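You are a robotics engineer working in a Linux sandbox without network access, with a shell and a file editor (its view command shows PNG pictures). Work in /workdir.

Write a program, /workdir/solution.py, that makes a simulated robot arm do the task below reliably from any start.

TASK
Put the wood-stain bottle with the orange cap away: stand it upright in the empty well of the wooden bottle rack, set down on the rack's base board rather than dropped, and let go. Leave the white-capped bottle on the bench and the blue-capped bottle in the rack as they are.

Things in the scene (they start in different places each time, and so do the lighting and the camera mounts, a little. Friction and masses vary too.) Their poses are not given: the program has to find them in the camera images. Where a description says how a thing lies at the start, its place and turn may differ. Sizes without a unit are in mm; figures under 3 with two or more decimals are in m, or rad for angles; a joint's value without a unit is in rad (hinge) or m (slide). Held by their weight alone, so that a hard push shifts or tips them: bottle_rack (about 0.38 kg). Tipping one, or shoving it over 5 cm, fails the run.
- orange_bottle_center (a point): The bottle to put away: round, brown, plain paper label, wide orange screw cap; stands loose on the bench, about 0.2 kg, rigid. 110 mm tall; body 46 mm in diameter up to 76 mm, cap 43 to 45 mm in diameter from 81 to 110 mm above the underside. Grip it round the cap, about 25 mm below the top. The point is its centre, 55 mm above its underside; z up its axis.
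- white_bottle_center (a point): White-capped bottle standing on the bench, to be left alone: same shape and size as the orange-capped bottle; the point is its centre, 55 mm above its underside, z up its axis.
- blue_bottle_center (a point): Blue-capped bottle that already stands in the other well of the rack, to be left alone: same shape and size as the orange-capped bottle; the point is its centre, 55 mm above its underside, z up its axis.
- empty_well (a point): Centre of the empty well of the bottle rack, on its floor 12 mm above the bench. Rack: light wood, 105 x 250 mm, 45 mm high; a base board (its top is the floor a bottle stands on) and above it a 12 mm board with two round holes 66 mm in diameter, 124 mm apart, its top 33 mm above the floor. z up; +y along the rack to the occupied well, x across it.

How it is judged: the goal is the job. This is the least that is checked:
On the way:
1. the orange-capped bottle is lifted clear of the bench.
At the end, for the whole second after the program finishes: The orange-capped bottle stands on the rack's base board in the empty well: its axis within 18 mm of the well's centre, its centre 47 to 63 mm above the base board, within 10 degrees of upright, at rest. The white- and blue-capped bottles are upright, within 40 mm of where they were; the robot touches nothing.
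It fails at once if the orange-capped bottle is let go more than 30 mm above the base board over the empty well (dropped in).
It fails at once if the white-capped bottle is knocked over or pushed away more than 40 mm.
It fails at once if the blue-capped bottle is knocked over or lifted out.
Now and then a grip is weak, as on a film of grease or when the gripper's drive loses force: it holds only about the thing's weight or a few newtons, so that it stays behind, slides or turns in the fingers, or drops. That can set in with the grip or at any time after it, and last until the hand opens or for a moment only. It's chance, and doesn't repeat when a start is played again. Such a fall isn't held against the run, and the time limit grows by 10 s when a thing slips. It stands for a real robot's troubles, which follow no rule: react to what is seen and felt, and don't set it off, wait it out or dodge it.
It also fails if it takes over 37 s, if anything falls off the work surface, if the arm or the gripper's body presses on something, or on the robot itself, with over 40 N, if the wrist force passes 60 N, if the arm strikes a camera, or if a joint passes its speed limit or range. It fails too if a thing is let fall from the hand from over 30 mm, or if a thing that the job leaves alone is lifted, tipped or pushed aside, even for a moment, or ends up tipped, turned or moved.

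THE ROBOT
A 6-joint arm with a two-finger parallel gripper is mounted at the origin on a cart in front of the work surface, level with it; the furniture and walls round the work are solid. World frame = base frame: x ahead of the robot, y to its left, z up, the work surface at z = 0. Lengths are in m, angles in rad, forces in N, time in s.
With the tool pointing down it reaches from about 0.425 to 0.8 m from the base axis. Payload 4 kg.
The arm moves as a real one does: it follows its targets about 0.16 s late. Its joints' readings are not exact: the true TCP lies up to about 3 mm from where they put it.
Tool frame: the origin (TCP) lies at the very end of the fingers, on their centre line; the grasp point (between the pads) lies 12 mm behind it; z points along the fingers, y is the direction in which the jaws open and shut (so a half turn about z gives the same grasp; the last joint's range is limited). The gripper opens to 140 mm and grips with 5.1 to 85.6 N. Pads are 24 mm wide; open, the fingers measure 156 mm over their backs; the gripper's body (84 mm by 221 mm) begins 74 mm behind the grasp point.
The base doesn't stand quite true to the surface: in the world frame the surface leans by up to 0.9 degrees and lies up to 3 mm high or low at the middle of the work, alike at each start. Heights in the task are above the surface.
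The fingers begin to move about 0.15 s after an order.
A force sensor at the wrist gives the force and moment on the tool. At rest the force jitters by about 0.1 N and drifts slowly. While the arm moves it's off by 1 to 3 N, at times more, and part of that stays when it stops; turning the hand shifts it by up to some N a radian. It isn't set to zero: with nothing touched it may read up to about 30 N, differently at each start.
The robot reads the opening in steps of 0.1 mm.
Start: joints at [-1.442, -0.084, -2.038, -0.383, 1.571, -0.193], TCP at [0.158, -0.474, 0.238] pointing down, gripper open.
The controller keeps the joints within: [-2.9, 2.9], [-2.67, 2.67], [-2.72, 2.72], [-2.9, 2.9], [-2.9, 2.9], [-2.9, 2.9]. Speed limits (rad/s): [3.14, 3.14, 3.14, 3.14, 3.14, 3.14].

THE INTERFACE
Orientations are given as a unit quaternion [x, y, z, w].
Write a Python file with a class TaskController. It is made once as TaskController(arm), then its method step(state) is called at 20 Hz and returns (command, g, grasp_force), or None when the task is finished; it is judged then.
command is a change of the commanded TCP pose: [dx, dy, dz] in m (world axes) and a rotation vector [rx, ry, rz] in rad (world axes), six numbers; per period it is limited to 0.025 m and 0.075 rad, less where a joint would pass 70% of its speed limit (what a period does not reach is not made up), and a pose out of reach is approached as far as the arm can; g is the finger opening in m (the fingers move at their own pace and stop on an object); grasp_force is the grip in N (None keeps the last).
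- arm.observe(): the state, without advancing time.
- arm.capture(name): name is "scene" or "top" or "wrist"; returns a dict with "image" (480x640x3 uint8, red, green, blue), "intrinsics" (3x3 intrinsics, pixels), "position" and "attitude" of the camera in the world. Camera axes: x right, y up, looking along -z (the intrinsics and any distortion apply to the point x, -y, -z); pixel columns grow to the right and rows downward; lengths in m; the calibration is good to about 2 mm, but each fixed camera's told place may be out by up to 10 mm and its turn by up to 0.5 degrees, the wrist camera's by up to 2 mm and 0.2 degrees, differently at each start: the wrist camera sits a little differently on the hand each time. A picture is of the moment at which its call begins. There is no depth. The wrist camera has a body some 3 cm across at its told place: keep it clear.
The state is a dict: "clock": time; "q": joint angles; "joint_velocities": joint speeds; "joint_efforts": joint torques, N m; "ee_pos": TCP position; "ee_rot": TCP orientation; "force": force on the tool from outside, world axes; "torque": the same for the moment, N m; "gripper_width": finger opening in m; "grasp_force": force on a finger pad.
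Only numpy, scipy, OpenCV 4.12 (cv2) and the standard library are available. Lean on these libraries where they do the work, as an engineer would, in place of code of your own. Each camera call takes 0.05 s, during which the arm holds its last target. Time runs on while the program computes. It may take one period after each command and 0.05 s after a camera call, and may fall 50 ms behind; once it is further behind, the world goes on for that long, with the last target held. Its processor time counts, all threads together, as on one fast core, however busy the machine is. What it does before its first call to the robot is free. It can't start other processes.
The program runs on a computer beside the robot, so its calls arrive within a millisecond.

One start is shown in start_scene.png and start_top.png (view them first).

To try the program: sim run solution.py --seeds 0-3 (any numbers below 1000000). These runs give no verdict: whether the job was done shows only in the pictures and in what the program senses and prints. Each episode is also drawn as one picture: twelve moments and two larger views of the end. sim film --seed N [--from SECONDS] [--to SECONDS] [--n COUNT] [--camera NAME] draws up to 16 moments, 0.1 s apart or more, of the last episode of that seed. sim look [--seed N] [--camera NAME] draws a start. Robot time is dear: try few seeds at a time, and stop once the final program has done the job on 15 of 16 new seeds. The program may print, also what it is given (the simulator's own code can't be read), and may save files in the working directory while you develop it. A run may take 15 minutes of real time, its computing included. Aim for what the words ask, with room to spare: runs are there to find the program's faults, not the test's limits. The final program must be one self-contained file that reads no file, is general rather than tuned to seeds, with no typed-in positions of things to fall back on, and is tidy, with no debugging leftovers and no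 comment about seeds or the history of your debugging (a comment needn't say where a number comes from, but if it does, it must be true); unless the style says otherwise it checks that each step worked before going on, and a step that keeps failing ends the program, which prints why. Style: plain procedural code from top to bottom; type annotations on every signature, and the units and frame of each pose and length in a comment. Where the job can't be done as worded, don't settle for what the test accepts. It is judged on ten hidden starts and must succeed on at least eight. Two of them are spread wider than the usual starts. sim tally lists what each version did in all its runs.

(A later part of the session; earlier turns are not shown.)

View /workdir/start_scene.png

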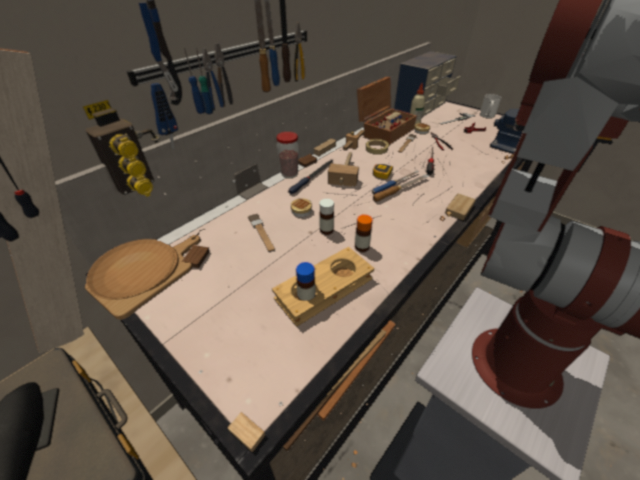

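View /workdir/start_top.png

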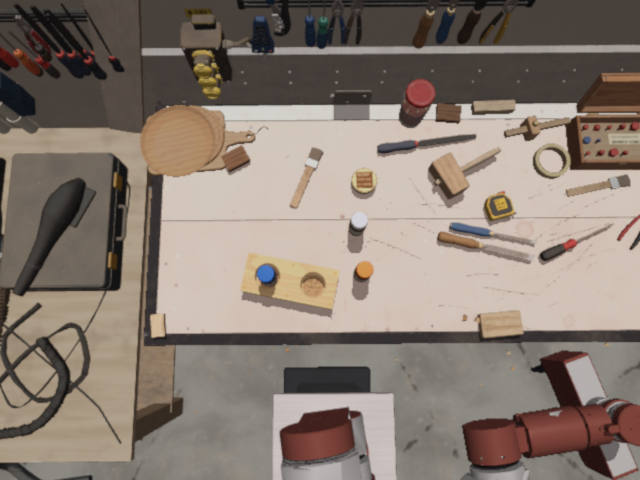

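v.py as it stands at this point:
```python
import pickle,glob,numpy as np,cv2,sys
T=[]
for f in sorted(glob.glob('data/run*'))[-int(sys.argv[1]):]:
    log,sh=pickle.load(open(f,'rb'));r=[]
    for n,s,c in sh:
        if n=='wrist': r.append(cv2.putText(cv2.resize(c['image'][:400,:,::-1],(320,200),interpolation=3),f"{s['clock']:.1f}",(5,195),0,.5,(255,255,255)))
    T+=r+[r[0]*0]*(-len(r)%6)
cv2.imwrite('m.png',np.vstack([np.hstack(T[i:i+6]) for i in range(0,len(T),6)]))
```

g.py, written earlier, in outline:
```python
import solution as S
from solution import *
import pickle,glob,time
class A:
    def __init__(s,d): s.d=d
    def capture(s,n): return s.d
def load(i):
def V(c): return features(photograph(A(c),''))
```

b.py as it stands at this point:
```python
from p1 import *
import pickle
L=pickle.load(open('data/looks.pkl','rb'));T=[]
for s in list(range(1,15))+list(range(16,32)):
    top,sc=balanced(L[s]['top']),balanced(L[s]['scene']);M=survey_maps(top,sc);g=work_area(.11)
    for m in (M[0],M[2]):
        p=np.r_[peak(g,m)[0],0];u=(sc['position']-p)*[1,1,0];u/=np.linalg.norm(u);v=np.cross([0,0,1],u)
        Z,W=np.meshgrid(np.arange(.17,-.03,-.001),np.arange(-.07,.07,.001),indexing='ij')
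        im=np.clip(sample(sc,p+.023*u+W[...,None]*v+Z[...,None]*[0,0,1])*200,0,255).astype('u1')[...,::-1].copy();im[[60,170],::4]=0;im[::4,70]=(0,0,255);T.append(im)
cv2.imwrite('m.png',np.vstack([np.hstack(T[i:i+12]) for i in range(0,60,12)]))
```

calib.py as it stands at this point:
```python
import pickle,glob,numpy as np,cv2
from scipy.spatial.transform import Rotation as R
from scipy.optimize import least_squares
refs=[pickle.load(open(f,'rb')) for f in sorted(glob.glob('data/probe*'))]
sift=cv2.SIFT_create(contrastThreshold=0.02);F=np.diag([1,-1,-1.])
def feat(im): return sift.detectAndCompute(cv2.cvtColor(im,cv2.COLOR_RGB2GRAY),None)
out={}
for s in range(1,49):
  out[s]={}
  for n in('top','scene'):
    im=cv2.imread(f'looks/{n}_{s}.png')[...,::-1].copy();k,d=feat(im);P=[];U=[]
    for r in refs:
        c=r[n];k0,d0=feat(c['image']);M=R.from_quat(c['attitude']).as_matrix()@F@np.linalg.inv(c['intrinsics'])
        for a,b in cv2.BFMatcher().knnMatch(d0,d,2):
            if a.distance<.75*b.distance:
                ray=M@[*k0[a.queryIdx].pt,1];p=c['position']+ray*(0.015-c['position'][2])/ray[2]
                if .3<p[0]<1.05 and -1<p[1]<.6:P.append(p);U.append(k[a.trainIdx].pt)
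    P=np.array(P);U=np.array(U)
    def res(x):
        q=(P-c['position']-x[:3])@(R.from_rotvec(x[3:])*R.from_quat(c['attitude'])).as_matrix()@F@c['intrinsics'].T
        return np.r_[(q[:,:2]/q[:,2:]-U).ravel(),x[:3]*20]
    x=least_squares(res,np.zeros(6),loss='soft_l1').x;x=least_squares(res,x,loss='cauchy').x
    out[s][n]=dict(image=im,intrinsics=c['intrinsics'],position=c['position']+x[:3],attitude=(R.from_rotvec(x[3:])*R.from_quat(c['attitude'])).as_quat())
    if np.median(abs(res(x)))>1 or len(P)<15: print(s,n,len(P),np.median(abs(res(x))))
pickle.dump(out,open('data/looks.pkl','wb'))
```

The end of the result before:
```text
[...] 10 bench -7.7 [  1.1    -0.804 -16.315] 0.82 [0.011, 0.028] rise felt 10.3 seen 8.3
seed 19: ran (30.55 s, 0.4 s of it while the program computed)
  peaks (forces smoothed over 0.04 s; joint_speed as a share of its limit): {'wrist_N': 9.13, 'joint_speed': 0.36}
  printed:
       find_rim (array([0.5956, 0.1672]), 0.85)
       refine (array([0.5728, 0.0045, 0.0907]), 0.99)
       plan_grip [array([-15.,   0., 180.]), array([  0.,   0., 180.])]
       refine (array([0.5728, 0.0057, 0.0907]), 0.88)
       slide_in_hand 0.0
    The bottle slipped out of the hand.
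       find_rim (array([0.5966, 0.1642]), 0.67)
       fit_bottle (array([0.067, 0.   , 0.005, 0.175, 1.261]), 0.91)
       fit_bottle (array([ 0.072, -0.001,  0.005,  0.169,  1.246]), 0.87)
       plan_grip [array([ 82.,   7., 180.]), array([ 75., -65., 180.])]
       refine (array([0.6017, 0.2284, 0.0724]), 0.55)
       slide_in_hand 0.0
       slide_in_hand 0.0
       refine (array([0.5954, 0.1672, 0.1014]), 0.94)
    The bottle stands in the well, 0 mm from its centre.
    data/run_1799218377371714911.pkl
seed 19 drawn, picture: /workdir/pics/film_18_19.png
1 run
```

```bash
cd /workdir; (cat solution.py; echo "DELAY=2.35;LEN=.2;GAP=.047"; cat inject.py logwrap.py) > t.py; sim run t.py --seeds 13
(cat solution.py; echo "DELAY=.4;LEN=.4;GAP=.046"; cat inject.py logwrap.py) > t.py; sim run t.py --seeds 2
(cat solution.py; echo "DELAY=2.3;LEN=.11;GAP=.045"; cat inject.py logwrap.py) > t.py; sim run t.py --seeds 20-21; python3 v.py 4
```

View /workdir/m.png

```text
seed 13: ran (31.87 s, 0.17 s of it while the program computed)
  peaks (forces smoothed over 0.04 s; joint_speed as a share of its limit): {'wrist_N': 9.77, 'joint_speed': 0.35}
  printed:
       find_rim (array([0.5762, 0.2997]), 0.83)
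       refine (array([0.6631, 0.1123, 0.0886]), 0.98)
       plan_grip [array([  0.,   0., 180.]), array([ 15.,   0., 180.])]
       refine (array([0.6631, 0.1118, 0.0886]), 0.89)
       slide_in_hand 0.0
    The bottle slipped as it was lifted.
       refine (array([0.6629, 0.1123, 0.0883]), 0.98)
       plan_grip [array([  0.,   0., 180.]), array([ 15.,   0., 180.])]
       refine (array([0.6629, 0.1118, 0.0883]), 0.88)
       slide_in_hand 0.012
    The bottle slipped as it was lifted.
       refine (array([0.6667, 0.1123, 0.088 ]), 0.98)
       plan_grip [array([  0.,   0., 180.]), array([ 15.,   0., 180.])]
       refine (array([0.6667, 0.1123, 0.088 ]), 0.88)
       slide_in_hand 0.0
       slide_in_hand 0.0
       refine (array([0.5775, 0.2995, 0.0934]), 0.95)
    The bottle stands in the well, 1 mm from its centre.
    data/run_1799218520693203319.pkl
seed 13 drawn, picture: /workdir/pics/film_19_13.png
1 run
seed 2: ran (23.15 s, 0.2 s of it while the program computed)
  peaks (forces smoothed over 0.04 s; joint_speed as a share of its limit): {'wrist_N': 10.06, 'joint_speed': 0.35}
  printed:
       find_rim (array([0.4256, 0.2532]), 0.96)
       refine (array([ 0.5258, -0.096 ,  0.0901]), 1.0)
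       plan_grip [array([-15.,   0., 180.]), array([ 30.,   0., 180.])]
       refine (array([ 0.5253, -0.096 ,  0.0901]), 0.89)
       slide_in_hand 0.002
    The bottle slipped as it was lifted.
       refine (array([ 0.5233, -0.095 ,  0.0904]), 1.01)
       plan_grip [array([-15.,   0., 180.]), array([ 30.,   0., 180.])]
       refine (array([ 0.5233, -0.095 ,  0.0904]), 0.89)
       slide_in_hand 0.0
       slide_in_hand 0.0
       refine (array([0.4269, 0.2525, 0.0951]), 0.95)
    The bottle stands in the well, 1 mm from its centre.
    data/run_1799218603163022727.pkl
seed 2 drawn, picture: /workdir/pics/film_20_2.png
1 run
seed 20: ran (33.33 s, 0.48 s of it while the program computed)
  peaks (forces smoothed over 0.04 s; joint_speed as a share of its limit): {'wrist_N': 10.48, 'joint_speed': 0.55}
  printed:
       find_rim (array([0.543, 0.186]), 0.94)
       refine (array([ 0.5331, -0.2128,  0.0948]), 0.88)
       plan_grip [array([-30.,   0., 180.]), array([ 15.,   0., 180.])]
       refine (array([ 0.5336, -0.2123,  0.0948]), 0.82)
       slide_in_hand 0.0
    The bottle slipped out of the hand.
       fit_bottle (array([ 0.044,  0.   ,  0.005, -0.001,  0.416]), 0.82)
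       fit_bottle (array([ 0.018,  0.001,  0.004,  0.115, -1.588]), 0.82)
       plan_grip [array([-86.,  46., 180.]), array([ 45., -45., 180.])]
       refine (array([ 0.6406, -0.2417,  0.0179]), 0.23)
       slide_in_hand 0.0
       slide_in_hand 0.0
       refine (array([0.5458, 0.1915, 0.0987]), 0.97)
    The bottle stands in the well, 6 mm from its centre.
    data/run_1799218648527740710.pkl
seed 21: ran (34.33 s, 0.42 s of it while the program computed)
  peaks (forces smoothed over 0.04 s; joint_speed as a share of its limit): {'wrist_N': 12.12, 'joint_speed': 0.54}
  printed:
       find_rim (array([0.4746, 0.1682]), 0.88)
       refine (array([ 0.6463, -0.2325,  0.0919]), 1.01)
       plan_grip [array([-30.,   0., 180.]), array([  0.,   0., 180.])]
       refine (array([ 0.6463, -0.233 ,  0.0919]), 0.93)
       slide_in_hand 0.0
    The bottle slipped out of the hand.
       fit_bottle (array([ 0.014, -0.001,  0.001, -1.022, -1.209]), 0.89)
       fit_bottle (array([ 0.022, -0.001, -0.001, -1.006, -1.197]), 0.87)
       plan_grip [array([-130.,   55., -180.]), array([-15., -35., 180.])]
       refine (array([ 0.4304, -0.2238,  0.0217]), 0.62)
       slide_in_hand 0.0
       slide_in_hand 0.0
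       refine (array([0.4731, 0.1697, 0.1013]), 0.97)
    The bottle stands in the well, 2 mm from its centre.
    data/run_1799218648582310991.pkl
seed 20 drawn, picture: /workdir/pics/film_22_20.png
seed 21 drawn, picture: /workdir/pics/film_22_21.png
2 run
```

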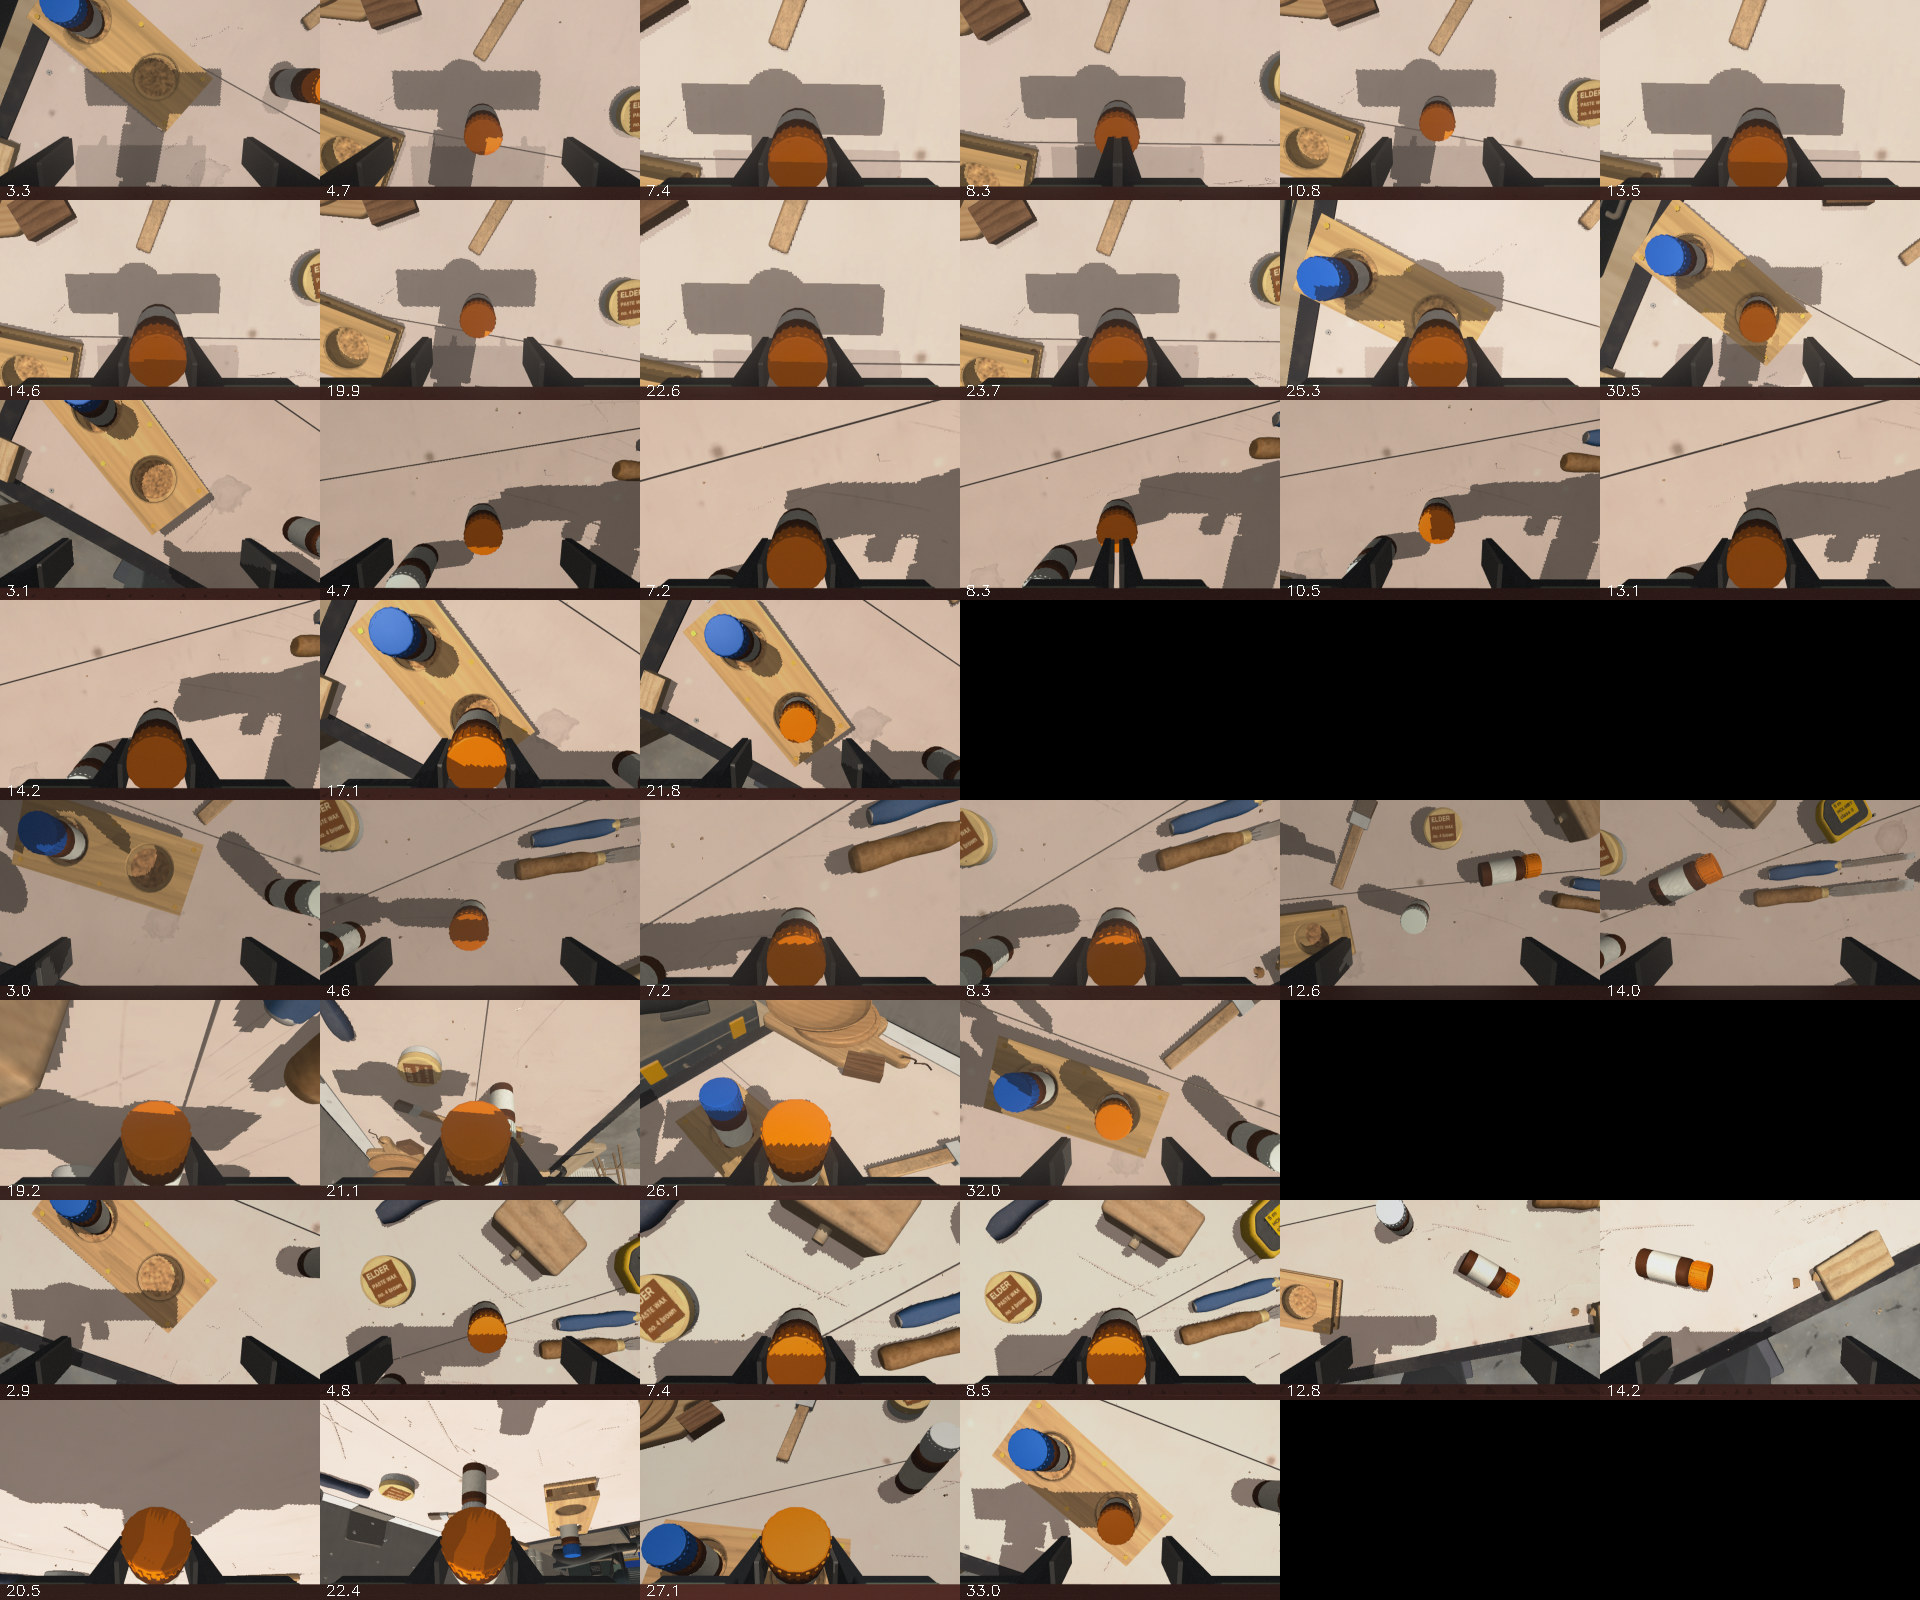

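```bash
cd /workdir; for s in $(seq 49 96); do for c in top scene; do f=$(sim look --seed $s --camera $c | cut -d' ' -f2); cp $f looks/${c}_$s.png; done; done; sed -i 's/range(1,49)/range(1,97)/; s/np.median(abs(res(x)))>1 or //' calib.py; python3 calib.py; cat > j.py <<'E'
from g import *
class B:
    def __init__(s,d): s.d=d
    def capture(s,n): return s.d[n]
def ev(d):
    top,sc=photograph(B(d),'top'),photograph(B(d),'scene');g=work_area(.11);wb=white_banding(sc);m=cap_score(top,.11,white_tint,wb);p,v=peak(g,m);D=np.linalg.norm(g[...,:2]-p,axis=2)
    om=cap_score(top,.11,orange_tint,disc_mean(ramp(warmth(side_colours(sc,.11)),.4,.6),3));q,u=peak(g,om)
    k=wb*(D<.05);return v,(m*(D>.06)).max(),(g[...,:2]*k[...,None]).sum((0,1))/k.sum()-p,u,(om*(np.linalg.norm(g[...,:2]-q,axis=2)>.04)).max()
for f in F:
    sh=pickle.load(open(f,'rb'))[1];print(np.hstack(ev({n:c for n,s,c in sh[:2]})))
L=pickle.load(open('data/looks.pkl','rb'));T=[]
for k in L:
    r=ev(L[k])
    if r[1]>.6*r[0] or r[4]>.45*r[3] or r[3]<.55: print(k,np.hstack(r))
    if k>48:
        o,l=survey(B(L[k]));plan_grip(l,(np.r_[o,.095],UP),CAP_GRIP);im=L[k]['top']['image'].copy()
        for p,z,c in [(o,.11,(255,0,0)),(l['well'],.045,(0,0,255))]+[(w,.11,(0,160,0)) for w in l['others'][::3]]: cv2.circle(im,project(L[k]['top'],np.r_[p,z]).round().astype(int).tolist(),14,c,1)
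        T.append(cv2.resize(im[130:340,130:480,::-1],None,fx=.8,fy=.8,interpolation=3))
cv2.imwrite('m.png',np.vstack([np.hstack(T[i:i+6]) for i in range(0,48,6)]))
E
python3 j.py; sed -n 1,85p solution.py; awk 'length>120' solution.py
```

View /workdir/m.png

```text
[ 0.339  0.176  0.007 -0.003  0.804  0.097]
[ 0.763  0.224 -0.003 -0.001  0.822  0.166]
[ 0.501  0.164 -0.02  -0.004  0.752  0.249]
[ 0.823  0.189  0.002 -0.007  0.783  0.063]
[ 0.427  0.195 -0.011  0.008  0.915  0.195]
[0.803 0.258 0.001 0.001 0.737 0.221]
[ 0.798  0.183 -0.013 -0.014  0.8    0.051]
[ 0.811  0.203  0.003 -0.007  0.819  0.054]
[ 0.798  0.183 -0.013 -0.014  0.8    0.051]
[ 0.345  0.217 -0.014 -0.005  0.754  0.087]
[ 0.811  0.203  0.003 -0.007  0.819  0.054]
[ 0.743  0.219 -0.008 -0.009  0.79   0.107]
[ 0.798  0.183 -0.013 -0.014  0.8    0.051]
[ 0.706  0.25  -0.014  0.01   0.791  0.161]
[ 0.816  0.232  0.002 -0.012  0.794  0.064]
[ 0.53   0.188 -0.    -0.018  0.768  0.096]
32 [0.343 0.209 0.007 0.001 0.773 0.29 ]
33 [0.292 0.253 0.005 0.    0.751 0.173]
71 [0.731 0.187 0.006 0.002 0.238 0.054]
"""Stand the orange-capped bottle in the empty well of the bottle rack.

The fixed cameras give the layout, the wrist camera the exact well and cap, and the force sensor the
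moment of touch-down. A bottle that slips is found again and picked up, standing or lying.

Units are m, rad, N and s. Poses are in the world frame (x ahead, y left, z up, bench at z = 0)
unless a comment says otherwise. A bottle's pose is the middle of its cap and the unit vector up its
axis. Steps that move the arm are generators of controller orders.
"""
from collections.abc import Callable, Generator
from typing import Any

import cv2
import numpy as np
from scipy import ndimage, optimize, spatial
from scipy.spatial.transform import Rotation

Array = np.ndarray
Shot = dict[str, Any]    # what arm.capture returns
Robot = dict[str, Any]   # "arm"; "opening": ordered finger opening (m); "holding": bottle in the hand
Layout = dict[str, Any]  # "well", "others" (bottles to avoid): world xy (m); "rack_angle": rad from world x
Bottle = tuple[Array, Array]        # world: middle of the cap (m), unit vector up the axis
Grip = tuple[float, float]          # see CAP_GRIP
Order = tuple[Array, float, float]  # world pose change (m, rad), finger opening (m), grip (N)
Steps = Generator[Order, None, Any]

# Bottles: m, heights along the axis from the underside.
BOTTLE_HEIGHT = 0.110
BOTTLE_RADIUS = 0.023
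CAP_RADIUS = 0.0215
LID_RADIUS = 0.0205  # the cap's flat top
CAP_LENGTH = 0.029
CAP_MIDDLE = BOTTLE_HEIGHT - CAP_LENGTH / 2

# Marks on a bottle as a camera sees it: height (m), radius (m), place across it (-1 to 1), kind.
SIDE, RIM, FAR_RIM, CAP, LABEL = range(5)
BOTTLE_MARKS = np.array(
    [(h, BOTTLE_RADIUS, side, SIDE) for h in np.linspace(0.004, 0.072, 9) for side in (-1, 1)]
    + [(h, CAP_RADIUS, side, SIDE) for h in np.linspace(0.084, 0.106, 4) for side in (-1, 1)]
    + [(h, r, place, RIM) for place in np.linspace(-0.9, 0.9, 8) for h, r in
       ((0.0, BOTTLE_RADIUS), (0.016, BOTTLE_RADIUS), (0.062, BOTTLE_RADIUS), (0.081, CAP_RADIUS), (0.11, LID_RADIUS))]
    + [(BOTTLE_HEIGHT, LID_RADIUS, place, FAR_RIM) for place in np.linspace(-0.9, 0.9, 10)]
    + [(h, CAP_RADIUS, place, CAP) for h in (0.086, 0.096, 0.106) for place in (-0.6, 0, 0.6)]
    + [(h, BOTTLE_RADIUS, place, LABEL) for h in (0.02, 0.055) for place in (-0.5, 0, 0.5)])

# Rack: m, heights above the bench.
RACK_LENGTH = 0.250
RACK_WIDTH = 0.105
RACK_TOP = 0.045
WELL_FLOOR = 0.012
WELL_RADIUS = 0.033
WELL_SPACING = 0.124

# Arm: lengths along its links, m.
SHOULDER_HEIGHT = 0.3016
SIDE_OFFSET = 0.0957  # base axis to the plane in which the wrist moves
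WRIST_LINK = 0.2271   # fourth joint to the tool axis
TOOL_LENGTH = 0.2605  # wrist link to the TCP
CAMERA_LEAD = 0.06    # about how far the wrist camera sits from the TCP along tool x

# Grips: the point held (m up the bottle's axis), and how far the TCP reaches past it (m, tool z).
CAP_GRIP = (0.092, 0.012)
BODY_GRIP = (0.064, 0.007)  # for a lying bottle: near its centre of mass, the fingertips off the bench

# Outline of the part-open fingers, the gripper's body and the camera: tool frame, m.
HAND_POINTS = np.array(
    [(x, side * y, z) for x in (-0.012, 0.012) for side in (-1, 1) for y, z in ((0.046, -0.006), (0.053, -0.04))]
    + [(x, y, z) for x in (-0.042, 0, 0.042) for y in np.linspace(-0.11, 0.11, 7) for z in (-0.082, -0.12, -0.16)]
    + [(0.085, 0, -0.18)])

PERIOD = 0.05          # s
SQUEEZE = 40.0         # N
PART_OPEN = 0.075      # finger opening round the cap, m
WIDE_OPEN = 0.140      # finger opening that frees the wrist camera's view, m
REACH = (0.43, 0.78)   # distance from the base axis kept in travel, m
LOW_CARRY = 0.080      # world z of the bottle's underside that clears the rack, m
HIGH_CARRY = 0.155     # world z of the bottle's underside that clears the other bottles, m
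TRAVEL_HEIGHT = 0.190  # world z of the empty hand's TCP in travel, m
MAP_CELL = 0.004       # cell of the maps made from the fixed cameras, m
LAST_ROW = 360         # the gripper's body fills the wrist picture below this row
LYING = 0.35           # world z of the bottle's unit axis below which it counts as lying
ATTEMPTS = 4
UP = np.array([0.0, 0.0, 1.0])
ANGLES = np.linspace(-np.pi, np.pi, 24, endpoint=False)     # rad
COMPASS = np.column_stack([np.cos(ANGLES), np.sin(ANGLES)])  # unit vectors in a plane
Traceback (most recent call last):
  File "/workdir/j.py", line 16, in <module>
    o,l=survey(B(L[k]));plan_grip(l,(np.r_[o,.095],UP),CAP_GRIP);im=L[k]['top']['image'].copy()
        ~~~~~~^^^^^^^^^
  File "/workdir/solution.py", line 267, in survey
    raise RuntimeError("the fixed cameras do not show the three bottles and the rack")
RuntimeError: the fixed cameras do not show the three bottles and the rack
```

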